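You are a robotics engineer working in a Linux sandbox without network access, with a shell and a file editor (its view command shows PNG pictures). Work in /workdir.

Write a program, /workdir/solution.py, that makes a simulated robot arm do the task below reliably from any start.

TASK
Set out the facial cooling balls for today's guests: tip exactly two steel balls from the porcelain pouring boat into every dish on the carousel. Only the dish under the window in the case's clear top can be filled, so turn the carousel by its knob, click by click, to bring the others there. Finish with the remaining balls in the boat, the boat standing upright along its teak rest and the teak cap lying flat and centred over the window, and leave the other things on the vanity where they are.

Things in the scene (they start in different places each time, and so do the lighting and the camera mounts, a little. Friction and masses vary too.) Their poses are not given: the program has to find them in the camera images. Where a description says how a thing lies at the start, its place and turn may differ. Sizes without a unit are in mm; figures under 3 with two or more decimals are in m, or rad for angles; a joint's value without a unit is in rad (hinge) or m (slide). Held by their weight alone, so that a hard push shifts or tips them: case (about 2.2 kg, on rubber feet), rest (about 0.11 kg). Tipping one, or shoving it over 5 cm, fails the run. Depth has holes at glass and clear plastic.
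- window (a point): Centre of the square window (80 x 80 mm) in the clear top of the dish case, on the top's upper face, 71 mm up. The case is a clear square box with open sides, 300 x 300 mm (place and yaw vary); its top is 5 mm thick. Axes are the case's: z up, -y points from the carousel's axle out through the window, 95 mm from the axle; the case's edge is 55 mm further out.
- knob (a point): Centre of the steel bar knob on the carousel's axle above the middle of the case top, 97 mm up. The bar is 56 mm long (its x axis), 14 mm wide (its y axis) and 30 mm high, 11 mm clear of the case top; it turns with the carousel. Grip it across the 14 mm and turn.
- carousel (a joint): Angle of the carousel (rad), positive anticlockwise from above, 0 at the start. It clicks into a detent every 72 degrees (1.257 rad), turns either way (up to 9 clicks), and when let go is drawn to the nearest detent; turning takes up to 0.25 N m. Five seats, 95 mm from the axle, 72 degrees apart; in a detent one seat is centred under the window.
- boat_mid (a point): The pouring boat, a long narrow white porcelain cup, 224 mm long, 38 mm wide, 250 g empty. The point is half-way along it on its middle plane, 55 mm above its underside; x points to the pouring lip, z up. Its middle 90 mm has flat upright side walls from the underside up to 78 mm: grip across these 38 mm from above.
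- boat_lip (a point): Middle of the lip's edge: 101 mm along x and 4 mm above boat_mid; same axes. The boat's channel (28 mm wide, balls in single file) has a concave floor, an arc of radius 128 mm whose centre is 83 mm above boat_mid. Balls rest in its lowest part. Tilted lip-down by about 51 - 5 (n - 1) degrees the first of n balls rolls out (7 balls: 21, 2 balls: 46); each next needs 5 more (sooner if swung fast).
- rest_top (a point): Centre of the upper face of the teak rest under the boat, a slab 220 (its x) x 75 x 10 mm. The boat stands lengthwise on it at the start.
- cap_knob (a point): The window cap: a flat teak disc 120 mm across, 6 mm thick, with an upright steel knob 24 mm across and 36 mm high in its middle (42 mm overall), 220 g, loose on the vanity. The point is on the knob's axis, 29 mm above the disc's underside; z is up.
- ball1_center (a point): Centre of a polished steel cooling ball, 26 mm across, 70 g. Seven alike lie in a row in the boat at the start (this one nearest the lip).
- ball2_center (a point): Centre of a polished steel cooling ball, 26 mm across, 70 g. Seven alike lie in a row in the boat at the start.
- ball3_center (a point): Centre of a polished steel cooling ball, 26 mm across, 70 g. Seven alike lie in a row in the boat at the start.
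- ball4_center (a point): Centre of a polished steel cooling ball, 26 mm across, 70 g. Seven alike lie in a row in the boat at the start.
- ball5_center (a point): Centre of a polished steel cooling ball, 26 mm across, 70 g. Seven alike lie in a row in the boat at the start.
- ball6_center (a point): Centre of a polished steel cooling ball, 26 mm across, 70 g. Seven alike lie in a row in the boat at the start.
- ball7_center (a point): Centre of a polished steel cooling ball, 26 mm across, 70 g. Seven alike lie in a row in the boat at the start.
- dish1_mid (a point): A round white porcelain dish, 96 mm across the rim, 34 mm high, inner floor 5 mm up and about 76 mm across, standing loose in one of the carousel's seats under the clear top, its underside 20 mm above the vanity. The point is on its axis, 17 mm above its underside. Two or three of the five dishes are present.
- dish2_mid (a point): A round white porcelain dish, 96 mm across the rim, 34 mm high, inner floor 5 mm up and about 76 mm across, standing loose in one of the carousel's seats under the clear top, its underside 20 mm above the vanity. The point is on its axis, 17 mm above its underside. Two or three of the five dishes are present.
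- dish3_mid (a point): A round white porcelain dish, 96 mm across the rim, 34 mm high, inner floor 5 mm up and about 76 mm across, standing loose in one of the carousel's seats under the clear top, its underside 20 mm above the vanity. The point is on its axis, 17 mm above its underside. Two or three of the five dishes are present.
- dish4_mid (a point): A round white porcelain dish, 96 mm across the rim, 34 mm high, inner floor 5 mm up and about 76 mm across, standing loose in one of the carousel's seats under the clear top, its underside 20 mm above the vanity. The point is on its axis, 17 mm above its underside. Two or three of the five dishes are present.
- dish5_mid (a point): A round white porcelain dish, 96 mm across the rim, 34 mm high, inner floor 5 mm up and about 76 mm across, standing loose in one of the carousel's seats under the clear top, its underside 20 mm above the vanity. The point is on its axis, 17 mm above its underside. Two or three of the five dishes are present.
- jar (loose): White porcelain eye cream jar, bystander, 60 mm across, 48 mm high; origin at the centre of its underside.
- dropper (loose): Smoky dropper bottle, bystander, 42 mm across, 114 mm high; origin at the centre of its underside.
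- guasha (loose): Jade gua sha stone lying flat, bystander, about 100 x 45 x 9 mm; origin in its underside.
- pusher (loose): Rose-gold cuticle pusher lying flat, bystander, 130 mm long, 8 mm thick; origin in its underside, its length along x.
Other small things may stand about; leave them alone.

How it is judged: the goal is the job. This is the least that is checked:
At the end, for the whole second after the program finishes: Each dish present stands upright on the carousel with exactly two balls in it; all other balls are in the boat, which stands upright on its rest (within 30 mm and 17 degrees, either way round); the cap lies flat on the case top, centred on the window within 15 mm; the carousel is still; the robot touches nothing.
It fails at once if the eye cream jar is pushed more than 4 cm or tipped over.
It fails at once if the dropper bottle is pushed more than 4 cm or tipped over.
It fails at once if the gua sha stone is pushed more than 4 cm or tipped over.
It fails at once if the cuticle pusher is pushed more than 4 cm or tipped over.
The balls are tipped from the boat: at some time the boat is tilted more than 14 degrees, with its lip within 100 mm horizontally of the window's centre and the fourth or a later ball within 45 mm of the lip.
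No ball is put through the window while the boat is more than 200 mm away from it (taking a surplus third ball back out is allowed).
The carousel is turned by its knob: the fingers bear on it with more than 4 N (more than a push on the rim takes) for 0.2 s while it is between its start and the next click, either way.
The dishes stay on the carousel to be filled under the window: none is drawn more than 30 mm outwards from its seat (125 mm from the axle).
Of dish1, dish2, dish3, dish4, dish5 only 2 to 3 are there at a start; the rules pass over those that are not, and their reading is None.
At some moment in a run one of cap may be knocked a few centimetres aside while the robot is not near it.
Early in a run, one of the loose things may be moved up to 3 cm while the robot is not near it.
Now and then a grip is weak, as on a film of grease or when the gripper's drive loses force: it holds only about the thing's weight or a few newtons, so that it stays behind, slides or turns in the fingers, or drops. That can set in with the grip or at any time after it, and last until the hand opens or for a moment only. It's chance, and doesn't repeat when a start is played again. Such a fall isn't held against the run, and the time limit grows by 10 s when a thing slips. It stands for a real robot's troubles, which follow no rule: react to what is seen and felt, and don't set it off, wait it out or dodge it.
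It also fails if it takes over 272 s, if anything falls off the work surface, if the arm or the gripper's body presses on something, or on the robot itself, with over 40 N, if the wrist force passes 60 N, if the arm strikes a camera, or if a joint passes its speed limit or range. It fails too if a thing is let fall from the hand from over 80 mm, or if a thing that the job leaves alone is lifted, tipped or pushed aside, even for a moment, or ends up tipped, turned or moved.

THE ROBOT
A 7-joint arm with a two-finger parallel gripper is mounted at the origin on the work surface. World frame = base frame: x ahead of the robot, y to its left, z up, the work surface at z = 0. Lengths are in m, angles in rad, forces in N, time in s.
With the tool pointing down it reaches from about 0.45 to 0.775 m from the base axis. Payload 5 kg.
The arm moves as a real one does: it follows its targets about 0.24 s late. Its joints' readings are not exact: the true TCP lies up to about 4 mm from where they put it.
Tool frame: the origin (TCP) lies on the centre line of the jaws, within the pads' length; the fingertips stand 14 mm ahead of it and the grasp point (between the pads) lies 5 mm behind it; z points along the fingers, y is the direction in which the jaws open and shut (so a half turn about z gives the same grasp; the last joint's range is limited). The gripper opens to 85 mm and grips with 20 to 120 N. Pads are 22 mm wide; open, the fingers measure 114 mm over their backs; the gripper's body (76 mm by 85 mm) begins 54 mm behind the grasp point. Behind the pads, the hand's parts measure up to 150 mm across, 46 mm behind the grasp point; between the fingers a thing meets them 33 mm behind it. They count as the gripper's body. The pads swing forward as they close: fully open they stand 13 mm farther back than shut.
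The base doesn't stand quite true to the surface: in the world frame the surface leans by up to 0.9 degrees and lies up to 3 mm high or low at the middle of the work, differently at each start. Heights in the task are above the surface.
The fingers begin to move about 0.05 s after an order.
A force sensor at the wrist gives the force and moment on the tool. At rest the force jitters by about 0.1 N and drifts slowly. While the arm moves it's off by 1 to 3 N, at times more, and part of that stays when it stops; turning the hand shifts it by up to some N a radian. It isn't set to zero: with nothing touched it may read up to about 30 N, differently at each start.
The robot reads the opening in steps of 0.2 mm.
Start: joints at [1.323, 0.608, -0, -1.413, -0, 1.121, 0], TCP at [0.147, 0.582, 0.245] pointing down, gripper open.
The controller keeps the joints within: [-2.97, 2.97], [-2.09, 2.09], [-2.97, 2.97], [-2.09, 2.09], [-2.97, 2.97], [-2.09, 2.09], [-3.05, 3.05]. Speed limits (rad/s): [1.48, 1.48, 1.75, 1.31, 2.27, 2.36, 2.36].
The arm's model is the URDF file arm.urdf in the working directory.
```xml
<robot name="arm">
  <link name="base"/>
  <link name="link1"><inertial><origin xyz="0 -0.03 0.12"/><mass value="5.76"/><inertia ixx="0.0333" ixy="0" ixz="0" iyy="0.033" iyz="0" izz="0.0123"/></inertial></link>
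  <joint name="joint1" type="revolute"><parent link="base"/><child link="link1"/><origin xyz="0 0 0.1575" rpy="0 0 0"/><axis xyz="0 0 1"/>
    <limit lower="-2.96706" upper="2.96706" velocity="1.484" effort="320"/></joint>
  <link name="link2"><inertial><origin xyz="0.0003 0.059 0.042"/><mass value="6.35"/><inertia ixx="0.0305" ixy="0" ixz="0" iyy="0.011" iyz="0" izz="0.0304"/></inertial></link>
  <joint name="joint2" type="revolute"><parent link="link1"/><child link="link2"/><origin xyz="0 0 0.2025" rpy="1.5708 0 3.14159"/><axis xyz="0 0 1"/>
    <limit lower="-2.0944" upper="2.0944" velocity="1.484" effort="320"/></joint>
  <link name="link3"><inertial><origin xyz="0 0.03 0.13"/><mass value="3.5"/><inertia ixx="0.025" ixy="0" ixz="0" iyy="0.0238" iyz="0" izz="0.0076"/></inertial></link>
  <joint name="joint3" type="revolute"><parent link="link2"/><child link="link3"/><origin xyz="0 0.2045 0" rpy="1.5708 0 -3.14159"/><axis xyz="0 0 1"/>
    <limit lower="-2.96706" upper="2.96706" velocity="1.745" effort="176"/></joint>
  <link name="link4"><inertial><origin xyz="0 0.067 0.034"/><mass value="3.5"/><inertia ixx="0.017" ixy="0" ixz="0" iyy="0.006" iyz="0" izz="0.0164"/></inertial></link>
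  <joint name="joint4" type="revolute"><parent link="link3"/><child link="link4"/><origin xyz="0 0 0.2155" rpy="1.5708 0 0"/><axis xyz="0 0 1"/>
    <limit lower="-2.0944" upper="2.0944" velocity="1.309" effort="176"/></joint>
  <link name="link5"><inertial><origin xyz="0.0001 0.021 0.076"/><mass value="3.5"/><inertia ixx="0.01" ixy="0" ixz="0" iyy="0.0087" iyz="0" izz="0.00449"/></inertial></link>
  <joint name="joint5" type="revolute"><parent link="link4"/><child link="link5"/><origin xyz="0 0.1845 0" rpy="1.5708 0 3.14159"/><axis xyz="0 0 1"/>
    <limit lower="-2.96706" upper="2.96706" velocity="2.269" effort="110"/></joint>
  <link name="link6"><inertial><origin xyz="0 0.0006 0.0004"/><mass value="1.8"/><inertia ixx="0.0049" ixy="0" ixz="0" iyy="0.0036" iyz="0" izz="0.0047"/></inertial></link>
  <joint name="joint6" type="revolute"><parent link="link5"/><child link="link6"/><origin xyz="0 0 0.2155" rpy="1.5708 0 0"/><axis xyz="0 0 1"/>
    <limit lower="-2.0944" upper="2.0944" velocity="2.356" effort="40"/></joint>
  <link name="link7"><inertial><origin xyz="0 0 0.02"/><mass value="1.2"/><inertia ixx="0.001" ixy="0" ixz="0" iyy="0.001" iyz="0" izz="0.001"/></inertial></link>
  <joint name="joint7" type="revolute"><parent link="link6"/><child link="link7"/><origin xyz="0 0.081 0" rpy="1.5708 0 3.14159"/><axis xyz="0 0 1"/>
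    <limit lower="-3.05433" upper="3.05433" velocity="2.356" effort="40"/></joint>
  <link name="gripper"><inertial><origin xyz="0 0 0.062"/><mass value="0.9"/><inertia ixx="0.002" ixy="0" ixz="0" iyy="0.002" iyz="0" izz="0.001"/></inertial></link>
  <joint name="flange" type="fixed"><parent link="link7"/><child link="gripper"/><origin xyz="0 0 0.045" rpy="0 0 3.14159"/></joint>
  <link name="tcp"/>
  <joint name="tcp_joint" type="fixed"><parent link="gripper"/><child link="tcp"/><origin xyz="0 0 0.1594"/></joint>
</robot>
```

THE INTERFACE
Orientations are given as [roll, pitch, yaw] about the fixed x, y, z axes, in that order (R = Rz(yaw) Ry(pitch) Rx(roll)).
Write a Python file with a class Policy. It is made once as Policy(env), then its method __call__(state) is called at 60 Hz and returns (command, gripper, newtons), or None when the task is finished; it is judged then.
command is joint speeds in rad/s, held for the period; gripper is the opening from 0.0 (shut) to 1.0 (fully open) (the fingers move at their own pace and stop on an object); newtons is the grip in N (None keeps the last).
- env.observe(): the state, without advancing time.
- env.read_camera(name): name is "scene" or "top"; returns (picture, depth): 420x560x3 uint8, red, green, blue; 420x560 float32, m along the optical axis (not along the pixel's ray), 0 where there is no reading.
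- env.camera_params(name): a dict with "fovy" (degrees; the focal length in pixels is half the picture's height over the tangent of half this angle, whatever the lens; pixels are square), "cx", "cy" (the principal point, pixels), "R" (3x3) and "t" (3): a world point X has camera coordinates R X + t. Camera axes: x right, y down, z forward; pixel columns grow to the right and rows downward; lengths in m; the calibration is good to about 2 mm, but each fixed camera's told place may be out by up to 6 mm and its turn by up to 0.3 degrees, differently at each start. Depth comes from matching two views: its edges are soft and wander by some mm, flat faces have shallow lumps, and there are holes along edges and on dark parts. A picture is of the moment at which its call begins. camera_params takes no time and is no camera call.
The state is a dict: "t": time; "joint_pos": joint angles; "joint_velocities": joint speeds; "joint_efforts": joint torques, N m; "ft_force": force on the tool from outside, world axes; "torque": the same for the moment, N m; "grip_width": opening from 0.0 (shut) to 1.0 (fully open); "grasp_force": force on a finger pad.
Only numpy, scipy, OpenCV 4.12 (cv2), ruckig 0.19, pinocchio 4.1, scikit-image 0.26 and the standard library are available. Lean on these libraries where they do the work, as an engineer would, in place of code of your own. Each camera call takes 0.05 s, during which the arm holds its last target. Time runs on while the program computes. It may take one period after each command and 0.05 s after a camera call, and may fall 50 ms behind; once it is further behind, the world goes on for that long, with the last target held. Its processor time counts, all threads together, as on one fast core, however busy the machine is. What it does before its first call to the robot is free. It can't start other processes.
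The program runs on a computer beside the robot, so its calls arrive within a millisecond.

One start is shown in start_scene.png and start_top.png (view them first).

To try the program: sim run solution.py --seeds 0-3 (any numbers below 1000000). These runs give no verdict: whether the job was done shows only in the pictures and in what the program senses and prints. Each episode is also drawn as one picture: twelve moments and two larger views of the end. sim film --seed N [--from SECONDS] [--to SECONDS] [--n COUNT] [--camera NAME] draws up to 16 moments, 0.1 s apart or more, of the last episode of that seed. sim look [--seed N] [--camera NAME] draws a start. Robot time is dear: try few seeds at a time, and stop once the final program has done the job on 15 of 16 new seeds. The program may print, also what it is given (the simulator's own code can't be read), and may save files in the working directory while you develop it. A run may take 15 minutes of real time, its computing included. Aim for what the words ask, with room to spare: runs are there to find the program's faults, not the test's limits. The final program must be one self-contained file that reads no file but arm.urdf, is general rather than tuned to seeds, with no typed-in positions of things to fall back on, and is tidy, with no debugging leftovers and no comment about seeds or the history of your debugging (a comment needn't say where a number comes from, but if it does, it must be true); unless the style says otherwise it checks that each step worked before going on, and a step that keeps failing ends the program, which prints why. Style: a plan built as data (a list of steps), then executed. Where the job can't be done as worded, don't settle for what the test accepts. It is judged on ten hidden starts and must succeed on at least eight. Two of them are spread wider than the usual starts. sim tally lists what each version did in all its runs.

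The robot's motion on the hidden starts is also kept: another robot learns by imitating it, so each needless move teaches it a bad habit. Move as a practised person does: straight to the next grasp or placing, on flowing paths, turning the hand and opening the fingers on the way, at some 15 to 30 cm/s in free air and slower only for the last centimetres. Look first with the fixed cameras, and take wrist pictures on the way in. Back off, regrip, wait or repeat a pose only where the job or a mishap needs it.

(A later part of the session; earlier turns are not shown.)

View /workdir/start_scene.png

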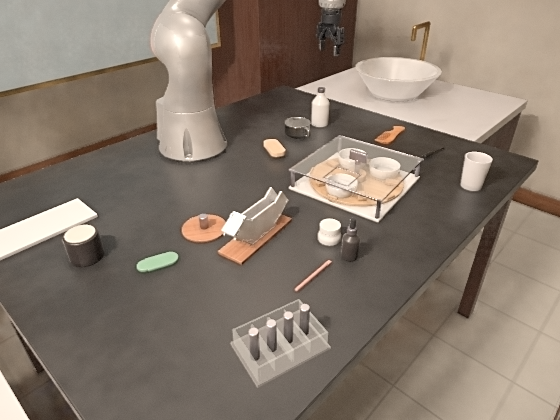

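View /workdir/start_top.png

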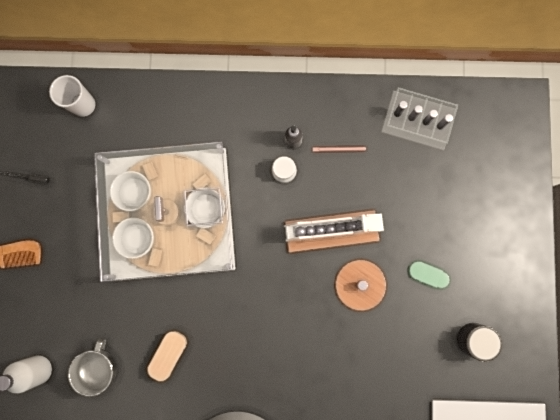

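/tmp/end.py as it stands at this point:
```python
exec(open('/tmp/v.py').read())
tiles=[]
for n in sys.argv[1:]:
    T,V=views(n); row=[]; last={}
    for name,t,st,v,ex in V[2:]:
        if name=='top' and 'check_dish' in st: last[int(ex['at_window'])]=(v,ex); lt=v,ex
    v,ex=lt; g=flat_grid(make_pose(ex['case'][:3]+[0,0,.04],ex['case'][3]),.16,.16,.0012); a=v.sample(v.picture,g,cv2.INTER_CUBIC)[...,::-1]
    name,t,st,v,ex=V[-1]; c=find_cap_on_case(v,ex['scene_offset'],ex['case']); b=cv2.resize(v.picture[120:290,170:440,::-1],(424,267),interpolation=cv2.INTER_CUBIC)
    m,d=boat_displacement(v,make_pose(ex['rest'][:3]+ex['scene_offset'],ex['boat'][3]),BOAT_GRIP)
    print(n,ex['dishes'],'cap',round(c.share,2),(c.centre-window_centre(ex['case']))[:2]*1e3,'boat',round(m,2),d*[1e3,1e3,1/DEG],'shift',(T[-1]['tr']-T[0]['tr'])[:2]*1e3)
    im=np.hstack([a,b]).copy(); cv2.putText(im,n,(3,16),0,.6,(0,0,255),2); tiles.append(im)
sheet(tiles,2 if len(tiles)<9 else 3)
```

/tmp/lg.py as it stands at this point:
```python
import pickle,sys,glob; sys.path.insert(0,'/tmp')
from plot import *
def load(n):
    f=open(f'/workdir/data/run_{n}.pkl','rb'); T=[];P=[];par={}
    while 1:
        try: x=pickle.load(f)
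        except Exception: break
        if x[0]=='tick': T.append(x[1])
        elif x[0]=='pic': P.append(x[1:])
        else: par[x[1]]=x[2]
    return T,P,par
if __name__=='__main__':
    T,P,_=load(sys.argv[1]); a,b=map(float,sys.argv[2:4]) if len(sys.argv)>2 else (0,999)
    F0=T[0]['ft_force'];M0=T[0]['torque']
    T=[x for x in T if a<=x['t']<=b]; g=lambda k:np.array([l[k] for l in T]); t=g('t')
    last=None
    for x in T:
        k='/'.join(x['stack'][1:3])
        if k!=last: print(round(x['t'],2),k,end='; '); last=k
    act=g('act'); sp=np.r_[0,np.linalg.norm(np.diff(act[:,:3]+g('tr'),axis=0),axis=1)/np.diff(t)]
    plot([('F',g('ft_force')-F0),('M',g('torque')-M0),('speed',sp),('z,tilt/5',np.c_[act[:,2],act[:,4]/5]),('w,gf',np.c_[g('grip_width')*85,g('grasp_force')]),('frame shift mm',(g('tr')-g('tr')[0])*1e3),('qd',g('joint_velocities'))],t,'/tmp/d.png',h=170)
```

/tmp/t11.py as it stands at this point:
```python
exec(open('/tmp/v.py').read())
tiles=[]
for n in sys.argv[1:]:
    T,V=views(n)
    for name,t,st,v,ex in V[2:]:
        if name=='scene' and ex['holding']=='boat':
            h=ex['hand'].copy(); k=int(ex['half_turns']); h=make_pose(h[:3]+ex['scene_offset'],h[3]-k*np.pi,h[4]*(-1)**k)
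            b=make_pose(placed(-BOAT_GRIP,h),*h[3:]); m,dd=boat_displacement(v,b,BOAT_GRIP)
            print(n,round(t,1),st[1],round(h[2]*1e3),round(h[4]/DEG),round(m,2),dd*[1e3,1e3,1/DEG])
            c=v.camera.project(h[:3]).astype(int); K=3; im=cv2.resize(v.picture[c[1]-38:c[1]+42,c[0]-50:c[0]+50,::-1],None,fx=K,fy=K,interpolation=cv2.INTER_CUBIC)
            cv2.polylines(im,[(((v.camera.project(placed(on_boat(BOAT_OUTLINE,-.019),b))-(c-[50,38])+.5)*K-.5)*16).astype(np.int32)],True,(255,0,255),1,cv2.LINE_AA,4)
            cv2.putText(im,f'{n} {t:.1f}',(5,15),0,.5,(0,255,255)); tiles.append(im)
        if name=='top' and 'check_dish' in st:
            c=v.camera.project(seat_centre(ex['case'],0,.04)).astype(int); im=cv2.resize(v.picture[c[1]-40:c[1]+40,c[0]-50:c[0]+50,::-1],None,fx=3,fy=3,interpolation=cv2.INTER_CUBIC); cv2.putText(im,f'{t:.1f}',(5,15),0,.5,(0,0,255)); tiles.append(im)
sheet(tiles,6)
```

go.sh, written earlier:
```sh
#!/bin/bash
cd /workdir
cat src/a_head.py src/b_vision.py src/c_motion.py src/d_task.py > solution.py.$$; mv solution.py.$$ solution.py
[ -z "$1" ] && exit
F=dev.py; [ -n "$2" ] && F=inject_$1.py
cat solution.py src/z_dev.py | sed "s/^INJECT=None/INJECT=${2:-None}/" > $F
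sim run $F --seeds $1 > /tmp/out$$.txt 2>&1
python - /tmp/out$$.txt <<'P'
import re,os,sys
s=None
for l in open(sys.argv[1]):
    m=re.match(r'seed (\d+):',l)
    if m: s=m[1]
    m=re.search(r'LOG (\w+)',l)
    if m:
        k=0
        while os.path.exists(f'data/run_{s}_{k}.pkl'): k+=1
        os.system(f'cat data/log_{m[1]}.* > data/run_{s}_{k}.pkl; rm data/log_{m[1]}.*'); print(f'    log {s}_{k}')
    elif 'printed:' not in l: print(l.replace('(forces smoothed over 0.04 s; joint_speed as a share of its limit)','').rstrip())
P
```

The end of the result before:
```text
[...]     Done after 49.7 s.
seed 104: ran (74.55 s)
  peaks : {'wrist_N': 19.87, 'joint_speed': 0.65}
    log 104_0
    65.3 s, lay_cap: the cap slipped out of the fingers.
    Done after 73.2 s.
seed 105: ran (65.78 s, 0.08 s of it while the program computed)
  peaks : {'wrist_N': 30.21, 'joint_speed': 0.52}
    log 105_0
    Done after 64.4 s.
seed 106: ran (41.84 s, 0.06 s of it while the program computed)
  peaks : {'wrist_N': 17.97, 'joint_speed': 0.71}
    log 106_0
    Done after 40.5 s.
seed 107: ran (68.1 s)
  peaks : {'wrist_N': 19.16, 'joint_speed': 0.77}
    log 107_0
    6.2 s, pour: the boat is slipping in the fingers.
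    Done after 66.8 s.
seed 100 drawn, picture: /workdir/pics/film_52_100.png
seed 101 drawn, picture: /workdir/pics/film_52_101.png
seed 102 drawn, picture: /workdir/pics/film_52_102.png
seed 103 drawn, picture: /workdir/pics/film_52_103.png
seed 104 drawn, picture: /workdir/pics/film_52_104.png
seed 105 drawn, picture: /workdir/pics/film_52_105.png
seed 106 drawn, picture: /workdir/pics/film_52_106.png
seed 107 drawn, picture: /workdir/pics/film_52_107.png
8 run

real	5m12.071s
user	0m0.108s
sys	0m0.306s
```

```bash
cd /workdir; L="100_0 101_0 102_0 103_0 104_0 105_0 106_0 107_0"; python /tmp/end.py $L; cp /tmp/d.png /tmp/d3.png; python - <<'E'
import sys; sys.path.insert(0,'/tmp')
from lg import *
for n,t0 in (('100_0',6.2),('103_0',10.7),('107_0',6.2)):
    T,P,_=load(n); G=[x for x in T if t0-.9<x['t']<t0]; print(n,[round(x['grasp_force']) for x in G if x['stack'][1]=='pour'])
for n in '100_0 101_0 102_0 103_0 104_0 105_0 106_0 107_0'.split():
    T,P,_=load(n); F=np.array([x['ft_force'] for x in T]); d=np.linalg.norm(F[3:]-F[:-3],axis=1); i=d.argmax(); v=np.array([x['joint_velocities'] for x in T])/[1.48,1.48,1.75,1.31,2.27,2.36,2.36]; j=np.unravel_index(abs(v).argmax(),v.shape)
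    print(n,round(d[i]),T[i]['stack'][1:],'| speed',j[1]+1,T[j[0]]['stack'][1:])
E
python /tmp/lg.py 105_0
```

View /tmp/d3.png

View /tmp/d.png

```text
100_0 {0: 2, 1: 2, 2: 2} cap 0.96 [-1.6  4.2] boat 0.71 [0. 4. 3.] shift [-4.6  3.4]
101_0 {0: 2, 1: 2, 3: 2} cap 0.96 [-1.8  0.3] boat 0.83 [5. 4. 1.] shift [-3.3  0.5]
102_0 {1: 2, 4: 2} cap 0.96 [-1.8  3.3] boat 0.8 [2. 5. 1.] shift [-2.  -2.9]
103_0 {2: 2, 3: 2} cap 0.96 [ 0.5 -0.9] boat 0.73 [1. 8. 1.] shift [-0.3 -4.6]
104_0 {0: 2, 2: 2, 4: 2} cap 0.91 [ 3.6 -0.9] boat 0.82 [2. 6. 1.] shift [-0.2 -2. ]
105_0 {0: 2, 3: 2, 4: 2} cap 0.97 [ 0.4 -1.1] boat 0.85 [-5.  3.  1.] shift [-2.5 -5.3]
106_0 {0: 2, 4: 2} cap 0.97 [ 0.5 -0.9] boat 0.77 [3. 3. 0.] shift [-1.  2.]
107_0 {0: 2, 1: 2, 2: 2} cap 0.96 [ 1.8 -2.2] boat 0.73 [0. 7. 0.] shift [-6.   5.4]
100_0 [81, 81, 81, 81, 80, 44, 25, 19]
103_0 [80, 80, 80, 44, 25, 16]
107_0 [80, 80, 80, 80, 80, 80, 81, 81, 81, 81, 81, 81, 81, 81, 81, 81, 81, 81, 81, 81, 81, 81, 81, 81, 81, 81, 81, 81, 81, 81, 81, 81, 81, 81, 81, 81, 81, 81]
100_0 30 ['stand_boat', 'touch_down'] | speed 7 ['take_boat', 'reach', 'follow']
101_0 34 ['stand_boat', 'touch_down'] | speed 4 ['lay_cap', 'carry']
102_0 22 ['lay_cap', 'touch_down', 'wait'] | speed 4 ['take_cap', 'reach', 'follow']
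103_0 23 ['lay_cap', 'touch_down'] | speed 4 ['take_cap', 'reach', 'follow']
104_0 26 ['lay_cap', 'touch_down'] | speed 4 ['take_cap', 'reach', 'follow']
105_0 39 ['stand_boat', 'touch_down'] | speed 7 ['turn_carousel', 'reach', 'follow']
106_0 25 ['stand_boat', 'touch_down'] | speed 4 ['take_cap', 'reach', 'follow']
107_0 24 ['stand_boat', 'touch_down'] | speed 4 ['take_cap', 'reach', 'follow']
0.0 take_boat/reach; 4.17 take_boat/pinch; 5.47 pour/bring_boat; 7.57 pour/tip_boat; 11.93 pour/right_boat; 12.33 stand_boat/carry; 14.38 stand_boat/touch_down; 15.4 stand_boat/release; 15.62 turn_carousel/reach; 18.57 turn_carousel/pinch; 19.55 turn_carousel; 21.15 turn_carousel/release; 21.37 take_boat/reach; 23.97 take_boat/pinch; 24.8 pour/bring_boat; 27.15 pour/tip_boat; 31.02 pour/right_boat; 31.42 stand_boat/carry; 33.73 stand_boat/touch_down; 34.73 stand_boat/release; 34.95 turn_carousel/reach; 37.6 turn_carousel/pinch; 38.33 turn_carousel; 39.93 turn_carousel/release; 40.15 take_boat/reach; 42.9 take_boat/pinch; 43.73 pour/bring_boat; 46.47 pour/tip_boat; 50.9 pour/right_boat; 51.3 stand_boat/carry; 53.98 stand_boat/touch_down; 55.02 stand_boat/release; 55.23 take_cap/reach; 57.52 take_cap/pinch; 58.25 lay_cap/carry; 61.78 lay_cap/touch_down; 63.43 lay_cap/release; 63.65 check_cap/follow; 64.33 check_cap/wait;
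```

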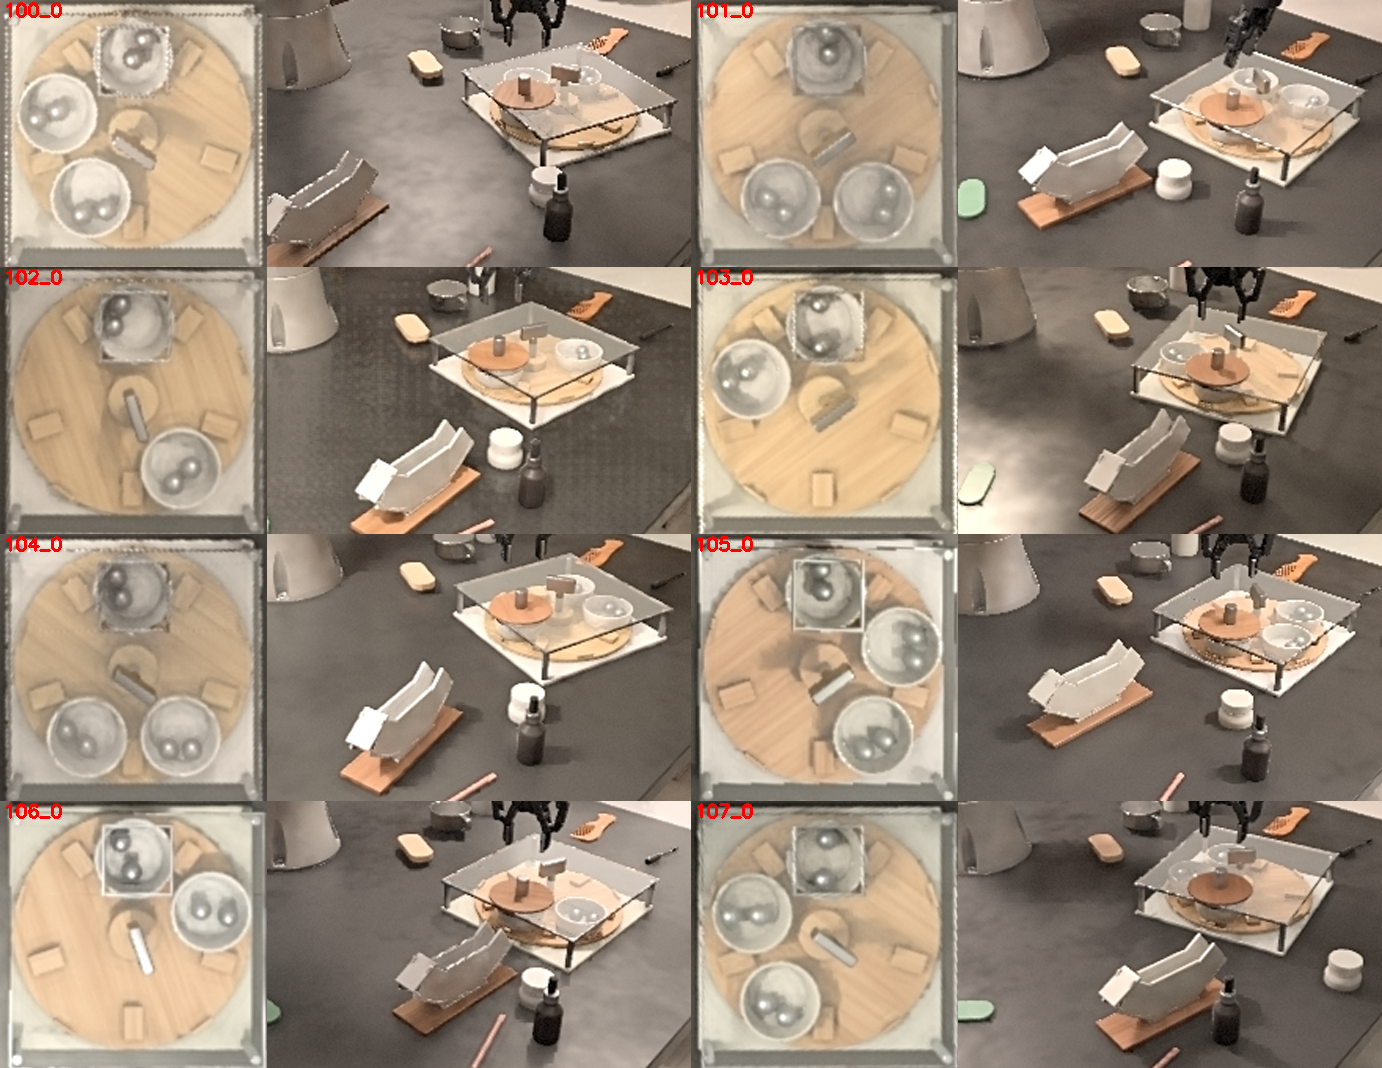

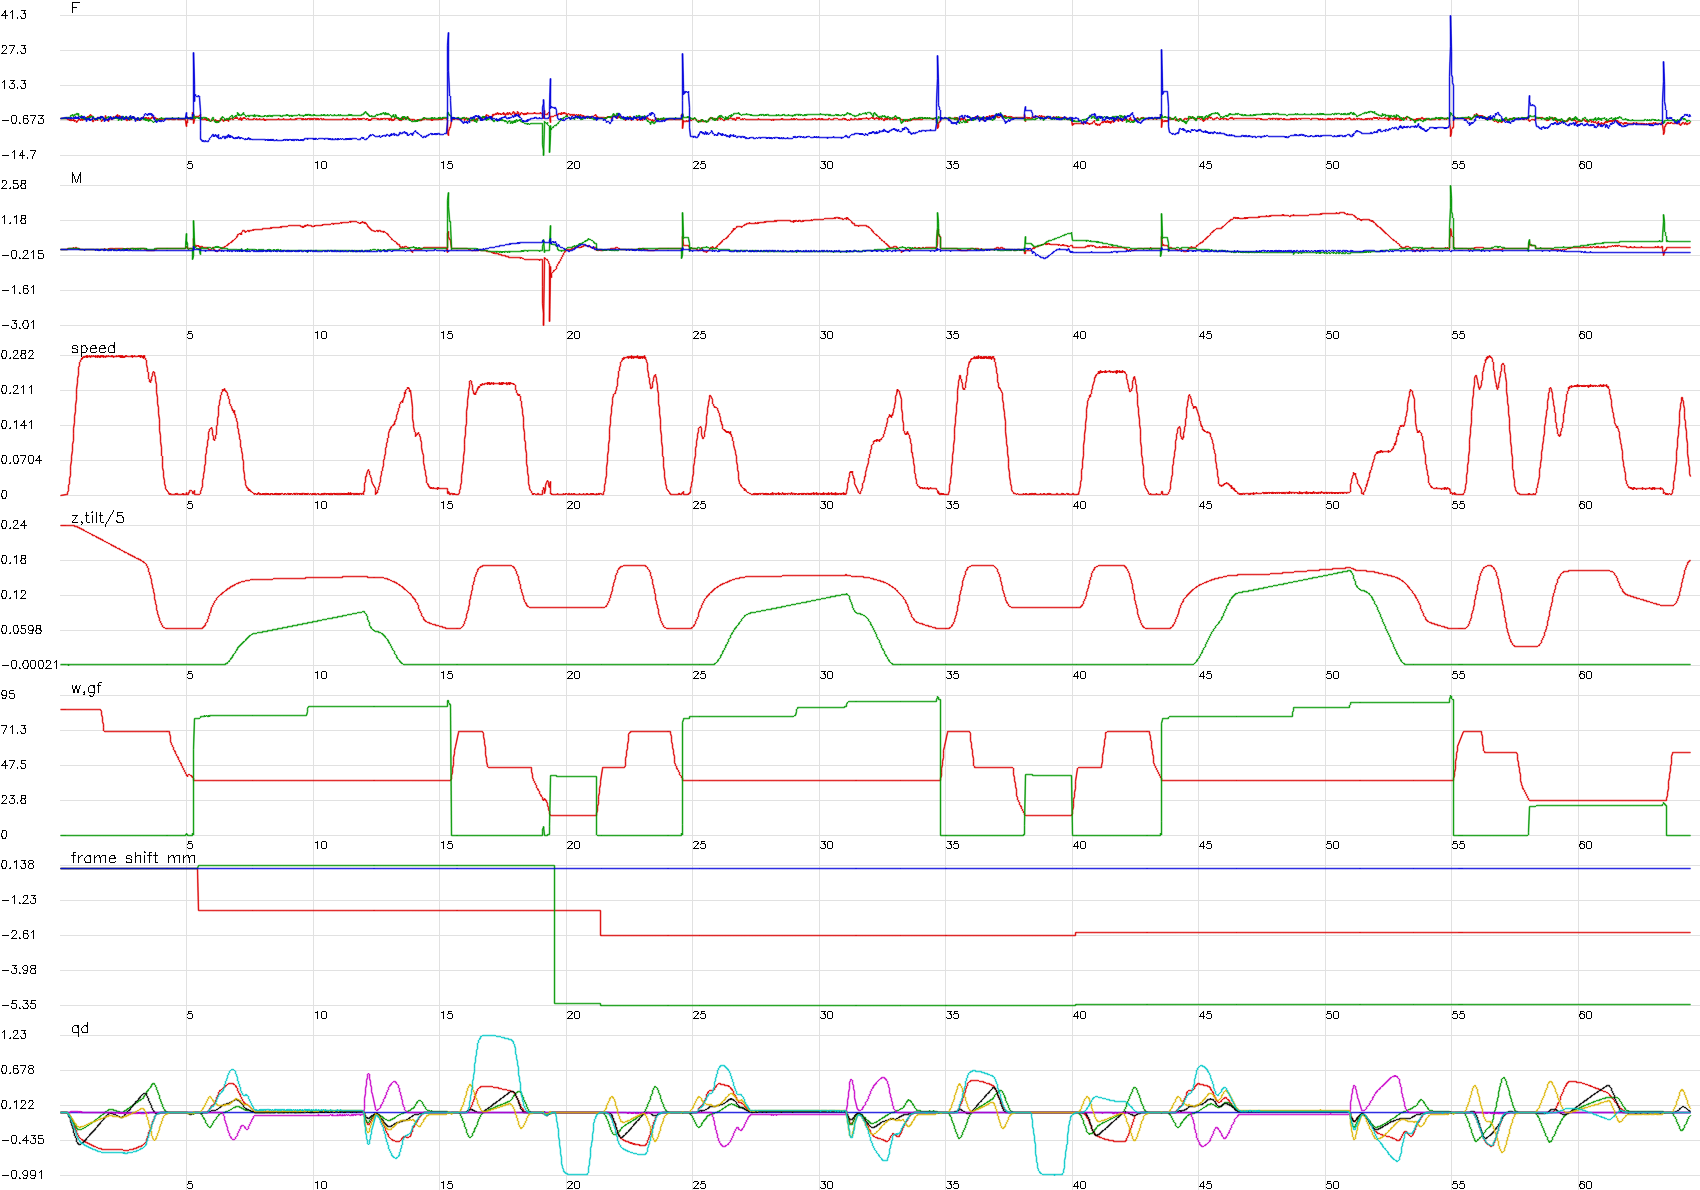

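```bash
cd /workdir && ./go.sh && wc -l solution.py && sim tally; python /tmp/t11.py 107_0 | head -40; python /tmp/lg.py 107_0 4 10
```

```bash
cd /workdir && cat src/d_task.py
```

```text
1336 solution.py
versions 1-1: 20 runs
version 2, core0.py: 1 runs, on seeds 15; peak wrist force 60 N, highest fall 71 mm, largest shift of a thing to be left alone 0 mm
version 3, core0.py: 1 runs, on seeds 15; peak wrist force 14 N, highest fall 71 mm, largest shift of a thing to be left alone 0 mm
version 4, dev.py: 7 runs, on seeds 3-9; peak wrist force 22 N, highest fall 89 mm, largest shift of a thing to be left alone 25 mm
version 5, dev.py: 8 runs, on seeds 10-17; peak wrist force 19 N, highest fall 99 mm, largest shift of a thing to be left alone 4 mm
version 6, dev.py: 1 runs, on seeds 12; peak wrist force 26 N, highest fall 96 mm, largest shift of a thing to be left alone 0 mm
version 7, inject_17.py: 1 runs, on seeds 17; peak wrist force 25 N, highest fall 70 mm, largest shift of a thing to be left alone 0 mm
version 8, inject_13.py: 1 runs, on seeds 13; peak wrist force 24 N, highest fall 96 mm, largest shift of a thing to be left alone 0 mm
version 9, inject_0.py: 1 runs, on seeds 0; peak wrist force 18 N, highest fall 77 mm, largest shift of a thing to be left alone 0 mm
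version 10, inject_18.py: 1 runs, on seeds 18; peak wrist force 22 N, highest fall 74 mm, largest shift of a thing to be left alone 0 mm
version 11, inject_1.py: 1 runs, on seeds 1; peak wrist force 16 N, highest fall 86 mm, largest shift of a thing to be left alone 0 mm
version 12, inject_2.py: 1 runs, on seeds 2; peak wrist force 17 N, highest fall 87 mm, largest shift of a thing to be left alone 0 mm
version 13, dev.py: 8 runs, on seeds 100-107; peak wrist force 30 N, highest fall 95 mm, largest shift of a thing to be left alone 0 mm
The program as it stands hasn't run.
107_0 6.0 pour 89 0 0.74 [ 7. -3.  1.]
107_0 6.4 stand_boat 114 0 0.63 [7. 2. 0.]
107_0 10.6 pour 87 0 0.78 [ 0. -3.  0.]
107_0 12.2 pour 146 15 0.76 [ 0. -3. -1.]
107_0 16.8 pour 150 17 0.74 [ 0. -2. -1.]
107_0 18.2 stand_boat 122 0 0.71 [ 2. -3.  1.]
107_0 29.4 pour 87 0 0.76 [0. 4. 1.]
107_0 31.3 pour 151 25 0.73 [2. 2. 0.]
107_0 35.7 pour 151 27 0.78 [2. 0. 2.]
107_0 37.4 stand_boat 123 0 0.71 [0. 4. 2.]
107_0 48.2 pour 87 0 0.71 [0. 5. 1.]
107_0 50.4 pour 154 35 0.75 [0. 2. 0.]
107_0 55.2 pour 162 38 0.76 [0. 0. 1.]
107_0 57.2 stand_boat 126 0 0.7 [0. 5. 1.]
4.0 take_boat/reach; 4.4 take_boat/pinch; 5.52 pour/bring_boat; 6.25 stand_boat/wait; 6.4 stand_boat/carry; 7.05 stand_boat/touch_down; 8.45 stand_boat/release; 8.67 take_boat/reach; 9.07 take_boat/pinch;
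```

```text

# ---------------------------------------------------------------------------------- the job

Step = namedtuple("Step", "action args", defaults=[()])

TRAVEL_HEIGHT = 0.17                        # of the TCP: the fingertips pass over the knob, boat and bystanders
KNOB_GRIP_HEIGHT = 0.098
BOAT_GRIP = np.array([0.0, 0.0, 0.052])     # the TCP in the boat's frame
CAP_GRIP_HEIGHT = 0.031
FINGER_ROOM = 0.032                         # opening beyond a thing's width
POUR_CLEARANCE = 0.012
CREEP_RATE = 2.5 * DEG
TOUCH_SPEED = 0.013
BUMP = 14.0                                 # N
MAX_FAILURES = 5


def spill_angle(balls):
    """Tilt at which the first of so many balls rolls out."""
    return (51 - 5 * (balls - 1)) * DEG


class BallCounter:
    """Counts balls leaving the lip: the moment dips as one rolls over the edge, then its weight is gone."""

    RECENT, GAP, BASE = 3, 10, 14           # periods: the last few are compared with a stretch before a gap
    DEAD_TIME = 18                          # periods after a ball before the next can follow

    def __init__(self):
        self.lift, self.moment = [], []
        self.count = 0
        self.since = 0

    def update(self, lift, moment):
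        self.lift.append(lift)
        self.moment.append(moment)
        n = len(self.lift)
        start = max(self.since, n - self.GAP - self.BASE)
        end = n - self.GAP
        if n < max(self.GAP + self.BASE, self.since + self.DEAD_TIME):
            return
        step = np.mean(self.lift[-self.RECENT:]) - np.mean(self.lift[start:end])
        trend = np.median(np.subtract(self.moment[8:], self.moment[:-8])) / 8
        level = np.array(self.moment[start:]) - trend * np.arange(n - start)
        level -= np.median(level[:end - start])
        dip = -np.convolve(level[-10:], np.ones(4) / 4, mode="valid").min()
        ringing = self.count > 0 and n < self.since + 2 * self.DEAD_TIME
        if step + 8 * min(dip, 0.025 if ringing else 0.05) > 0.72:
            self.count += 1
            self.since = n


class Policy:
    def __init__(self, env):
        self.env = env
        self.arm = Arm()
        self.cameras = {name: Camera(env.camera_params(name)) for name in ("top", "scene")}
        self.at_window = 0              # seat under the window; None while unknown
        self.calibrated = False         # whether the axle's place has been felt
        self.empty_dishes = {}          # seat: picture of its dish before the first pour
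        self.extra_tilt = Counter()     # seat: tilt to add because a pour fell short
        self.unchecked = None           # seat that has been poured into but not yet looked at
        self.felt_clearly = False       # whether the last pour went without a slip
        self.holding = None             # "boat", "cap" or None
        self.slip = None                # [along, up, tilt] of the boat in the fingers, if it has moved there
        self.boat_bias = np.zeros(3)    # the slip that the scene camera shows when there is none
        self.boat_astray = False        # whether the boat has been dropped off its rest
        self.cap_handled = False
        self.capped = False
        self.routine = self.run()

    def __call__(self, state):
        self.arm.sense(state)
        finished = next(self.routine, True)
        return None if finished else self.arm.command()

    def run(self):
        """Execute the plan, one period per yield."""
        failures = Counter()
        try:
            self.survey()
            plan = self.make_plan()
            while plan:
                step = plan.pop(0)
                try:
                    yield from step.action(*step.args)
                    failures[step] = 0
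                except Mishap as mishap:
                    print(f"{self.arm.state['t']:.1f} s, {step.action.__name__}: {mishap}.")
                    failures[step] += 1
                    if failures[step] >= MAX_FAILURES:
                        raise DeadEnd(f"{step.action.__name__} keeps failing") from mishap
                    plan = []
                plan = plan or self.make_plan()
            print(f"Done after {self.arm.state['t']:.1f} s.")
        except DeadEnd as reason:
            print(f"Stopping: {reason}.")

    def make_plan(self):
        """The steps that remain; after a mishap, first those that put the scene in a known state."""
        if self.holding == "boat":
            return [Step(self.stand_boat)]
        if self.holding == "cap":
            return [Step(self.lay_cap)]
        if self.boat is None:
            return [Step(self.search_boat)]
        if self.boat_astray:
            return [Step(self.take_boat), Step(self.stand_boat)]
        if self.at_window is None:
            return [Step(self.read_carousel)]
        if self.unchecked is not None:
            return [Step(self.check_dish, (self.unchecked,))]
        if max(self.dishes.values()) > BALLS_PER_DISH:
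            raise DeadEnd("a dish got too many balls")

        def clicks(order):
            return sum(abs(wrap(b - a, SEATS)) for a, b in zip((self.at_window, *order), order))

        order = min(permutations(s for s, balls in self.dishes.items() if balls < BALLS_PER_DISH), key=clicks)
        plan = []
        for before, seat in zip((self.at_window, *order), order):
            if seat != before:
                plan.append(Step(self.turn_carousel, (seat,)))
            plan += [Step(self.take_boat, (seat,)), Step(self.pour, (seat,)), Step(self.stand_boat),
                     Step(self.check_dish, (seat,))]
        if not self.capped:
            plan += [Step(self.take_cap), Step(self.lay_cap), Step(self.check_cap)]
        return plan

    # ------------------------------------------------------------------------------ looking

    def look(self, name):
        return View(self.cameras[name], *self.env.read_camera(name))

    @property
    def knob(self):
        return self.case[:3] + KNOB_HEIGHT * UP

    def survey(self):
        """Find the vanity's plane and everything on it while the arm is out of the way."""
        shots = {name: self.env.read_camera(name) for name in self.cameras}
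        slope = np.mean([surface_slope(self.cameras[name], shots[name][1]) for name in shots], axis=0)
        lean, middle = pin.exp3(np.array([slope[1], -slope[0], 0])), np.array([0.55, 0, 0])
        surface = pin.SE3(lean, middle - lean @ middle)
        for camera in self.cameras.values():
            camera.move_into(surface)
        top, scene = (View(self.cameras[name], *shots[name]) for name in ("top", "scene"))

        self.case = find_case(top)
        self.dishes = {int(seat): 0 for seat in np.nonzero(find_dishes(top, self.case) > 0)[0]}
        if not 2 <= len(self.dishes) <= 3:
            raise DeadEnd(f"{len(self.dishes)} dishes are in view")
        self.boat = find_boat(top)
        if self.boat is None:
            raise DeadEnd("the boat is not in view")
        share, self.rest = find_rest(top, self.boat)
        cap = find_cap([(top, 0)], self.rest, middle, 0.5)
        if share < 0.1 or cap.share < 0.5:
            raise DeadEnd("the rest or the cap is not in view")
        self.cap = find_cap([(top, 0)], self.rest, cap.centre, 0.015).centre
        self.obstacles = Obstacles(top, self.case, self.boat, self.cap)

        # Places are kept as the top camera sees them; the scene camera and the arm get offsets.
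        self.scene_offset = scene.camera.at_height(knob_pixel(scene, self.case), KNOB_HEIGHT) - self.knob
        self.scene_offset_at_cap = self.scene_offset
        surface.translation += triangulate_knob([top, scene], self.case) - self.knob
        self.arm.start(surface)

    def update_carousel(self, top):
        """Tell from the pattern of dishes which seat is under the window."""
        seen = find_dishes(top, self.case)
        pattern = np.array([1 if seat in self.dishes else -1 for seat in range(SEATS)])
        agreement = np.array([seen @ np.roll(pattern, -seat) for seat in range(SEATS)])
        best = np.nonzero(agreement == agreement.max())[0]
        if self.at_window not in best:
            self.at_window = int(best[0]) if len(best) == 1 else None

    def update_rest_and_cap(self, top, scene):
        """Both are in full view while the boat is over the case."""
        share, rest = find_rest(top, self.rest)
        if share > 0.7:
            self.rest = rest
        cap = find_cap([(top, 0)], self.rest, self.cap, 0.09)
        if cap.share > 0.7:
            self.cap = cap.centre
            from_side = find_cap([(scene, 0)], self.rest, self.cap + self.scene_offset, 0.02)
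            if from_side.share > 0.7:
                self.scene_offset_at_cap = from_side.centre - self.cap

    # ------------------------------------------------------------------------------ moving

    def wait(self, seconds):
        for _ in range(round(seconds / DT)):
            yield

    def follow(self, poses, opening=None):
        """Run through poses, setting the fingers on the way."""
        for i, pose in enumerate(poses):
            self.arm.pose = pose
            if opening is not None and i >= 0.35 * len(poses):
                self.arm.opening = opening
            yield

    def carry(self, poses, check=None):
        """Run through poses with a thing in hand; stop if it is lost, bumps, or `check(i)` raises a Mishap."""
        arm = self.arm
        for i, pose in enumerate(poses):
            arm.pose = pose
            yield
            if i > 20 and np.linalg.norm(arm.force(1) - self.empty_hand) > BUMP:
                arm.pose = arm.actual()
                self.slip = np.zeros(3) if self.slip is None else self.slip
                raise Mishap(f"the {self.holding} bumped into something")
            try:
                self.check_held()
                if check is not None:
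                    check(i)
            except Mishap:
                speed = np.linalg.norm(pose[:3] - poses[max(i - 1, 0)][:3]) / DT
                ahead = i + np.cumsum(np.linspace(1, 0, 2 + int(speed / 0.7 / DT)))
                yield from self.follow(np.transpose([np.interp(ahead, range(len(poses)), c) for c in poses.T]))
                raise

    def check_held(self):
        """Raise a Mishap if the fingers have closed on nothing."""
        if self.arm.width < self.held_width - 0.006:
            thing, self.holding = self.holding, None
            if thing == "boat":
                self.boat = None
            raise Mishap(f"the {thing} slipped out of the fingers")

    def reach(self, goal, opening):
        """Take the empty hand up, over and down to a pose; straight there if it is already astride the thing."""
        start = self.arm.pose
        if np.linalg.norm(goal[:2] - start[:2]) < 0.012 and np.allclose(start[3:], goal[3:], atol=0.15):
            path = [start, goal]
            yield from self.release(opening)
        else:
            up, over = (raised(pose, max(0.0, TRAVEL_HEIGHT - pose[2])) for pose in (start, goal))
            path = [start, *round_base(up, over), goal]
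        yield from self.follow(timed(rounded(path, 0.07), FREE), opening)
        yield from self.wait(0.15)

    def clear_view(self, side):
        """Move the empty hand out of the top camera's way: side 1 is beyond the case, -1 beyond the rest."""
        point = (self.case if side > 0 else self.rest)[:3]
        bearing = np.arctan2(point[1], point[0]) + side * 0.25
        turn = bearing - np.arctan2(self.arm.pose[1], self.arm.pose[0])
        goal = make_pose(0.58 * heading(bearing) + TRAVEL_HEIGHT * UP, self.arm.pose[3] + turn)
        yield from self.reach(goal, BOAT_WIDTH + FINGER_ROOM)

    def pinch(self, width, newtons):
        """Close on a thing. If one finger meets it early, move over rather than push it; returns that move."""
        arm = self.arm
        jaw = heading(arm.pose[3] + np.pi / 2)
        self.empty_hand = arm.force(4)
        slow_from = width + (0.010 if self.calibrated else 0.024)
        move = np.zeros(3)
        arm.newtons = 20.0
        while arm.width > width + 0.002 and arm.opening > width - 0.012:
            push = (arm.force(2) - self.empty_hand) @ jaw
            if abs(push) > 1.5:
                move = np.sign(push) * (arm.width - width) / 2 * jaw
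                start, opening = arm.pose, arm.width
                for u in np.linspace(0, 1, 15)[1:]:
                    arm.pose = start + make_pose(move) * min(1.0, 1.5 * u)
                    arm.opening = opening + (width - opening) * u * u
                    yield
                break
            arm.opening -= (0.12 if arm.opening > slow_from else 0.035) * DT
            yield
        arm.opening, arm.newtons = 0.0, newtons
        yield from self.wait(0.25)
        self.held_width = arm.width
        missed = abs(arm.width - width) > 0.005
        if missed or arm.grip_is_weak:
            yield from self.release(width + FINGER_ROOM)
            raise Mishap("the fingers did not close on it" if missed else "the grip is weak")
        return move

    def release(self, opening):
        self.arm.opening = opening
        self.holding = None
        for _ in range(40):
            yield
            if self.arm.width > opening - 0.012:
                break

    def touch_down(self, depth):
        """Lower the held thing until it bears on something."""
        arm = self.arm
        bearing = min(arm.force(6)[2] + 2.5, self.empty_hand[2] + 3.0)
        for _ in range(round(depth / TOUCH_SPEED / DT)):
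            arm.pose = raised(arm.pose, -TOUCH_SPEED * DT)
            yield
            self.check_held()
            if arm.force(1)[2] > bearing:
                arm.pose = make_pose([*arm.pose[:2], arm.actual()[2]], *arm.pose[3:])
                yield from self.wait(0.1)
                return

    # ------------------------------------------------------------------------------ the carousel

    def turn_carousel(self, seat):
        """Turn the knob until `seat` is under the window, giving way to sideways loads."""
        arm = self.arm
        turn = -wrap(seat - self.at_window, SEATS) * CLICK
        yaw = arm.grasp_yaw(self.knob, self.case[3] - self.at_window * CLICK, turn=turn)
        yield from self.reach(make_pose([*self.knob[:2], KNOB_GRIP_HEIGHT], yaw), KNOB_WIDTH + FINGER_ROOM)
        arm.recalibrate((yield from self.pinch(KNOB_WIDTH, 40.0)))

        start, pried = arm.actual(), 0.0
        yaws = timed(np.array([arm.pose, arm.pose + [0, 0, 0, turn, 0]]), TWIST)[:, 3]
        for hand_yaw in np.pad(yaws, (0, 10), mode="edge"):
            load = arm.force(3) - self.empty_hand
            load *= 1 - 2.0 / max(2.0, np.linalg.norm(load))
            give = arm.actual()[:3] + 6e-5 * load
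            arm.pose = make_pose(arm.pose[:3] + 0.35 * (give - arm.pose[:3]), hand_yaw)
            yield
            pried = max(pried, abs(arm.width - self.held_width))
            if pried > 0.009:
                self.at_window = None
                yield from self.release(Arm.FULL_OPENING)
< truncated lines 324-370 >
...---------------------------------------------------------------------- the boat

    def hand_for(self, boat):
        """TCP pose that holds the boat in the given pose."""
        along, up, turned = np.zeros(3) if self.slip is None else self.slip
        tilt = boat[4] - turned
        point = placed(BOAT_GRIP, boat) - rotation(boat[3], tilt) @ [along, 0, up]
        return make_pose(point, boat[3] + self.half_turns * np.pi, tilt * (-1) ** self.half_turns)

    def boat_for(self, hand, slip):
        """Pose of the boat for a TCP pose and a slip in the fingers."""
        along, up, turned = np.zeros(3) if slip is None else slip
        yaw, tilt = hand[3] - self.half_turns * np.pi, hand[4] * (-1) ** self.half_turns
        point = hand[:3] + rotation(yaw, tilt) @ [along, 0, up] - rotation(yaw, tilt + turned) @ BOAT_GRIP
        return make_pose(point, yaw, tilt + turned)

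    def is_home(self, boat):
        return (np.linalg.norm(boat[:2] - self.rest[:2]) < 0.02 and boat[2] < REST_TOP + 0.006
                and abs(wrap(boat[3] - self.rest[3], np.pi)) < 9 * DEG and abs(boat[4]) < 6 * DEG)

    def seen_displacement(self, scene, boat, bias):
        """How the boat lies from the given pose, or None if it is not there."""
        match, displacement = boat_displacement(scene, boat + make_pose(self.scene_offset), BOAT_GRIP)
        return displacement - bias if match > 0.56 else None

    def measure_slip(self, scene):
        """Look at the boat in the fingers; sets self.slip if it has moved there."""
        slip = self.seen_displacement(scene, self.boat_for(self.arm.actual(), None), self.boat_bias)
        if slip is not None and (self.slip is not None or slip[1] < -0.009 or abs(slip[2]) > 6.5 * DEG):
            self.slip = slip

    def check_boat(self, look, feel):
        """Raise a Mishap if the grip is weak, or the boat is seen or felt to move in the fingers."""
        if look:
            self.measure_slip(self.look("scene"))
        if self.slip is None and (self.arm.grip_is_weak or (feel and self.arm.jolt > 3.5)):
            self.slip = np.zeros(3)
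        if self.slip is not None:
            raise Mishap("the boat is slipping in the fingers")

    def boat_path(self, start, end, lift, drop):
        """TCP poses that take the boat from one pose to another."""
        keel = polyline(BOAT_OUTLINE[[9, 0, 1, 3]], 0.02)
        body = np.vstack([on_boat(keel, y) for y in (-BOAT_WIDTH / 2, BOAT_WIDTH / 2)])
        route = self.obstacles.route(self.obstacles.heights(0.02), body, start, end, lift, drop)
        distance = np.linalg.norm(end[:2] - start[:2])
        if distance > 0.13 and len(route) == 4:
            # The boat is kept level except for the last stretch at the case.
            share = 0.08 / distance
            level = route[1] + (route[2] - route[1]) * (share if start[4] > end[4] else 1 - share)
            route = np.insert(route, 2, make_pose(level[:3], level[3]), axis=0)
        return rounded([self.hand_for(pose) for pose in route], 0.035)

    def pouring_pose(self, tilt, yaw):
        """Boat pose with the lip just short of the window's centre and the keel clear of the case top."""
        point = window_centre(self.case) - 0.014 * heading(yaw) - rotation(yaw, tilt) @ BOAT_LIP
        return make_pose([*point[:2], CASE_TOP + POUR_CLEARANCE + keel_depth(tilt)], yaw, tilt)

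    def take_boat(self, seat=None):
        """Grip the boat; if it is to fill `seat`, first see that this one is under the window."""
        arm = self.arm
        if not self.boat_astray and np.linalg.norm(arm.pose[:2] - self.boat[:2]) > 0.25:
            seen = find_boat(self.look("top"))
            if seen is not None and np.linalg.norm(seen[:2] - self.boat[:2]) < 0.04:
                self.boat = seen
        yaw = arm.grasp_yaw(window_centre(self.case), self.boat[3], spare=0.9)
        self.half_turns = round((yaw - self.boat[3]) / np.pi)
        self.slip = None
        yield from self.reach(self.hand_for(self.boat), BOAT_WIDTH + FINGER_ROOM)
        if seat is not None:
            top = self.look("top")
            self.update_carousel(top)
            if self.at_window != seat:
                raise Mishap("the dish is not under the window")
            self.empty_dishes.setdefault(seat, dish_picture(top, self.case))
        if not self.boat_astray:
            bias = self.seen_displacement(self.look("scene"), self.boat, 0)
            self.boat_bias = self.boat_bias if bias is None else np.clip(bias, -0.012, 0.012) * [1, 1, 0]
        move = yield from self.pinch(BOAT_WIDTH, 80.0)
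        if not self.calibrated:
            arm.recalibrate(move)
        self.holding = "boat"

    def pour(self, seat):
        """Bring the boat to the window, tip it slowly until the dish's balls are felt to leave, and right it."""
        boat = self.boat_for(self.arm.pose, None)
        yaw = boat[3] + wrap(self.case[3] + np.pi / 2 - boat[3])
        yaw += np.clip(0.5 * (boat[3] - yaw), -20 * DEG, 20 * DEG)
        wanted, left = BALLS_PER_DISH - self.dishes[seat], BALLS - sum(self.dishes.values())
        first = spill_angle(left) - 5.5 * DEG
        limit = spill_angle(left - wanted + 1) + 2 * DEG + self.extra_tilt[seat]

        self.felt_clearly = False
        yield from self.bring_boat(seat, boat, first, yaw)
        tilt, balls = yield from self.tip_boat(first, limit, yaw, wanted)
        self.dishes[seat] += balls
        yield from self.right_boat(tilt, yaw, (10 if self.slip is None else 16) * DEG)
        scene = self.look("scene")
        self.measure_slip(scene)
        self.felt_clearly = self.slip is None
        self.update_rest_and_cap(self.look("top"), scene)

    def bring_boat(self, seat, boat, tilt, yaw):
        """Carry the boat to the pouring pose, watching that it stays put in the fingers."""
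        arrival = min(tilt - 4 * DEG, 20 * DEG)
        tipping = [self.hand_for(self.pouring_pose(angle, yaw)) for angle in np.linspace(arrival, tilt, 10)[1:]]
        poses = timed(np.vstack([self.boat_path(boat, self.pouring_pose(arrival, yaw), 0.05, 0.0), tipping]), LADEN)
        lifted = np.argmax(poses[:, 2] > poses[0, 2] + 0.04)

        def on_the_way(i):
            if np.linalg.norm(poses[i, :2] - poses[-1, :2]) < 0.07:
                self.unchecked = seat
            self.check_boat(look=i == lifted, feel=i > lifted)

        yield from self.carry(poses, on_the_way)
        self.check_boat(look=True, feel=True)

    def tip_boat(self, first, limit, yaw, wanted):
        """Creep on until enough balls have left, the limit is reached or the boat slips; returns (tilt, balls)."""
        arm = self.arm
        counter = BallCounter()
        axis = -heading(yaw + np.pi / 2)
        for i, tilt in enumerate(np.pad(np.arange(first, limit, CREEP_RATE * DT), (0, 36), mode="edge")):
            arm.pose = self.hand_for(self.pouring_pose(tilt, yaw))
            yield
            if arm.grip_is_weak or (i > 10 and arm.jolt > 1.7):
                self.slip = np.zeros(3)
                break
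            counter.update(arm.force(1)[2], arm.moment @ axis)
            if counter.count == wanted:
                break
        return tilt, counter.count

    def right_boat(self, tilt, yaw, by):
        """Tip back quickly about the centre of the floor's arc, which holds the next ball without throwing it."""
        pivot = placed(BOAT_ARC_CENTRE, self.pouring_pose(tilt, yaw))
        for u in np.linspace(0, 1, round(0.4 / DT * np.sqrt(by / (10 * DEG))) + 1)[1:]:
            eased = 1 - (1 - u) ** 3 * (1 + 3 * u)
            angle = tilt - by * eased
            point = pivot + 0.025 * by * eased * UP - rotation(yaw, angle) @ BOAT_ARC_CENTRE
            self.arm.pose = self.hand_for(make_pose(point, yaw, angle))
            yield

    def stand_boat(self):
        """Put the boat back on its rest, with more care if it has moved in the fingers."""
        arm = self.arm
        self.check_held()
        if self.slip is not None:
            yield from self.wait(0.15)
            self.measure_slip(self.look("scene"))
        boat = self.boat_for(arm.pose, self.slip)
        home = make_pose(self.rest[:3], boat[3] + wrap(self.rest[3] - boat[3], np.pi))
        lift = max(0.0, REST_TOP + 0.05 + keel_depth(boat[4]) - boat[2])
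        if self.slip is None:
            poses = timed(self.boat_path(boat, raised(home, 0.011), lift, 0.04), LADEN, end_speed=TOUCH_SPEED)
            near = np.argmax(np.linalg.norm(poses[:, :3] - poses[-1, :3], axis=1) < 0.05)
            yield from self.carry(poses, lambda i: self.check_boat(look=i == near, feel=i > 20))
            yield from self.touch_down(0.02)
        elif self.is_home(boat):
            home = make_pose([*boat[:2], REST_TOP], boat[3])
        else:
            if np.linalg.norm(boat[:2] - home[:2]) > 0.05:
                lift += 0.015 * (boat[2] > CASE_TOP - 0.01)
                yield from self.carry(timed(self.boat_path(boat, raised(home, 0.025), lift, 0.025), LADEN))
                yield from self.wait(0.15)
                self.measure_slip(self.look("scene"))
            yield from self.carry(timed(np.array([arm.pose, self.hand_for(raised(home, 0.012))]), LADEN))
            yield from self.touch_down(0.022)
        self.boat, self.boat_astray = home, False
        yield from self.release(BOAT_WIDTH + FINGER_ROOM)
        off = self.seen_displacement(self.look("scene"), home, self.boat_bias)
        misplaced = self.slip is not None if off is None else abs(off[0]) > 0.018 or abs(off[2]) > 7 * DEG
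        if misplaced:
            self.boat = None
            raise Mishap("the boat does not stand where it was put")

    def search_boat(self):
        """Find the boat after it has been dropped."""
        yield from self.clear_view(1)
        yield from self.wait(0.3)
        top = self.look("top")
        boat = find_boat(top)
        if boat is None:
            raise Mishap("no upright boat is in view")
        share, rest = find_rest(top, self.rest)
        self.rest = rest if share > 0.3 else self.rest
        boat[2] = REST_TOP if on_rest(boat[:3], self.rest) else 0.0
        off = self.seen_displacement(self.look("scene"), boat, self.boat_bias)
        if off is not None and abs(off[2]) > 4 * DEG:
            tilt = off[2]
            grip = placed(BOAT_GRIP, boat) - rotation(boat[3], tilt) @ BOAT_GRIP
            boat = make_pose([*grip[:2], boat[2] + keel_depth(tilt)], boat[3], tilt)
        self.boat, self.boat_astray = boat, not self.is_home(boat) or boat[2] < REST_TOP

    # ------------------------------------------------------------------------------ the cap

    def sight_cap(self, reach, enough):
        """Update self.cap if enough of it is in view, or confirm that it has not moved; False if neither."""
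        top, scene = self.look("top"), self.look("scene")
        on_case = find_cap_on_case(scene, self.scene_offset, self.case)
        views = [(top, 0), (scene, self.scene_offset_at_cap)]
        seen = find_cap(views, self.rest, self.cap, reach)
        if not self.cap_handled and seen.share_at_guess > max(0.1, seen.share - 0.08):
            return True
        if on_case.share > 0.6:
            self.cap = on_case.centre
        elif seen.share > enough:
            self.cap = find_cap(views, self.rest, seen.centre, 0.015).centre
        return on_case.share > 0.6 or seen.share > enough

    def locate_cap(self):
        """The cap may have been knocked aside, dropped or laid off centre; move out of the way only if need be."""
        arm = self.arm
        if self.sight_cap(0.09, 0.75):
            return
        if arm.pose[2] < TRAVEL_HEIGHT - 0.02:
            yield from self.follow(timed(np.array([arm.pose, raised(arm.pose, TRAVEL_HEIGHT - arm.pose[2])]), FREE))
            if self.sight_cap(0.09, 0.7):
                return
        yield from self.clear_view(1)
        if not self.sight_cap(0.4, 0.5):
            raise Mishap("the cap is not in view")

    def take_cap(self):
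        """Grip the cap's knob, turning the hand no more than its neighbours require."""
        arm = self.arm
        yield from self.locate_cap()
        self.cap_handled = True
        point = self.cap + CAP_GRIP_HEIGHT * UP
        radius, outward = np.hypot(*point[:2]), np.arctan2(point[1], point[0])
        if radius < INNER_REACH - 0.005:
            # Too near the base for an upright hand: lean it, the fingers pointing inwards.
            yaw = arm.grasp_yaw(point, outward)
            grasp = make_pose(point, yaw, np.cos(yaw - outward) * (INNER_REACH - radius) / 0.28)
        else:
            heights = self.obstacles.heights(0.012, self.boat)
            fingers = np.array([(x, side * y, z) for x in (-0.02, 0.02) for side in (-1, 1)
                                for y, z in ((0.045, -0.014), (0.068, 0.04))])
            grasps = [make_pose(point, arm.grasp_yaw(point, arm.pose[3] + k * 15 * DEG))
                      for k in sorted(range(-6, 6), key=abs)]
            grasp = max(grasps, key=lambda pose: min(0.01, self.obstacles.clearance(heights, fingers, [pose])))
        yield from self.reach(grasp, CAP_KNOB_WIDTH + FINGER_ROOM)
        yield from self.pinch(CAP_KNOB_WIDTH, 20.0)
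        self.holding = "cap"

    def lay_cap(self):
        """Carry the cap to the window, coming down from the outer side so that it misses the knob."""
        arm = self.arm
        window = window_centre(self.case)
        swing = np.arctan2(window[1], window[0]) - np.arctan2(arm.pose[1], arm.pose[0])
        grip = make_pose(CAP_GRIP_HEIGHT * UP, 0, arm.pose[4])
        start, end = arm.pose - grip, make_pose(window + 0.018 * UP, arm.pose[3] + swing)
        body = np.insert(circle(CAP_RADIUS)[::2], 2, -0.012, axis=1)
        lift = 0.015 if start[2] > CASE_TOP - 0.01 else 0.05
        route = self.obstacles.route(self.obstacles.heights(0.015, self.boat), body, start, end, lift, 0.02)
        route[-2] += make_pose(0.012 * heading(self.case[3] - np.pi / 2))
        poses = timed(rounded(route + grip, 0.035), LADEN._replace(speed=0.26), end_speed=TOUCH_SPEED)
        try:
            yield from self.carry(poses)
            yield from self.touch_down(0.032)
        except Mishap:
            landed_early = self.holding == "cap" and np.linalg.norm(arm.pose[:2] - window[:2]) < 0.015
            if not landed_early:
                raise
        yield from self.release(CAP_KNOB_WIDTH + FINGER_ROOM)

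    def check_cap(self):
        """Lift the hand away and see that the cap is centred on the window."""
        arm = self.arm
        yield from self.follow(timed(np.array([arm.pose, raised(arm.pose, 0.08)]), FREE))
        yield from self.wait(0.1)
        cap = find_cap_on_case(self.look("scene"), self.scene_offset, self.case)
        miss = np.linalg.norm(cap.centre - window_centre(self.case))
        if cap.share < 0.6 or miss > 0.011:
            raise Mishap("the cap does not lie centred on the window")
        self.capped = True
```

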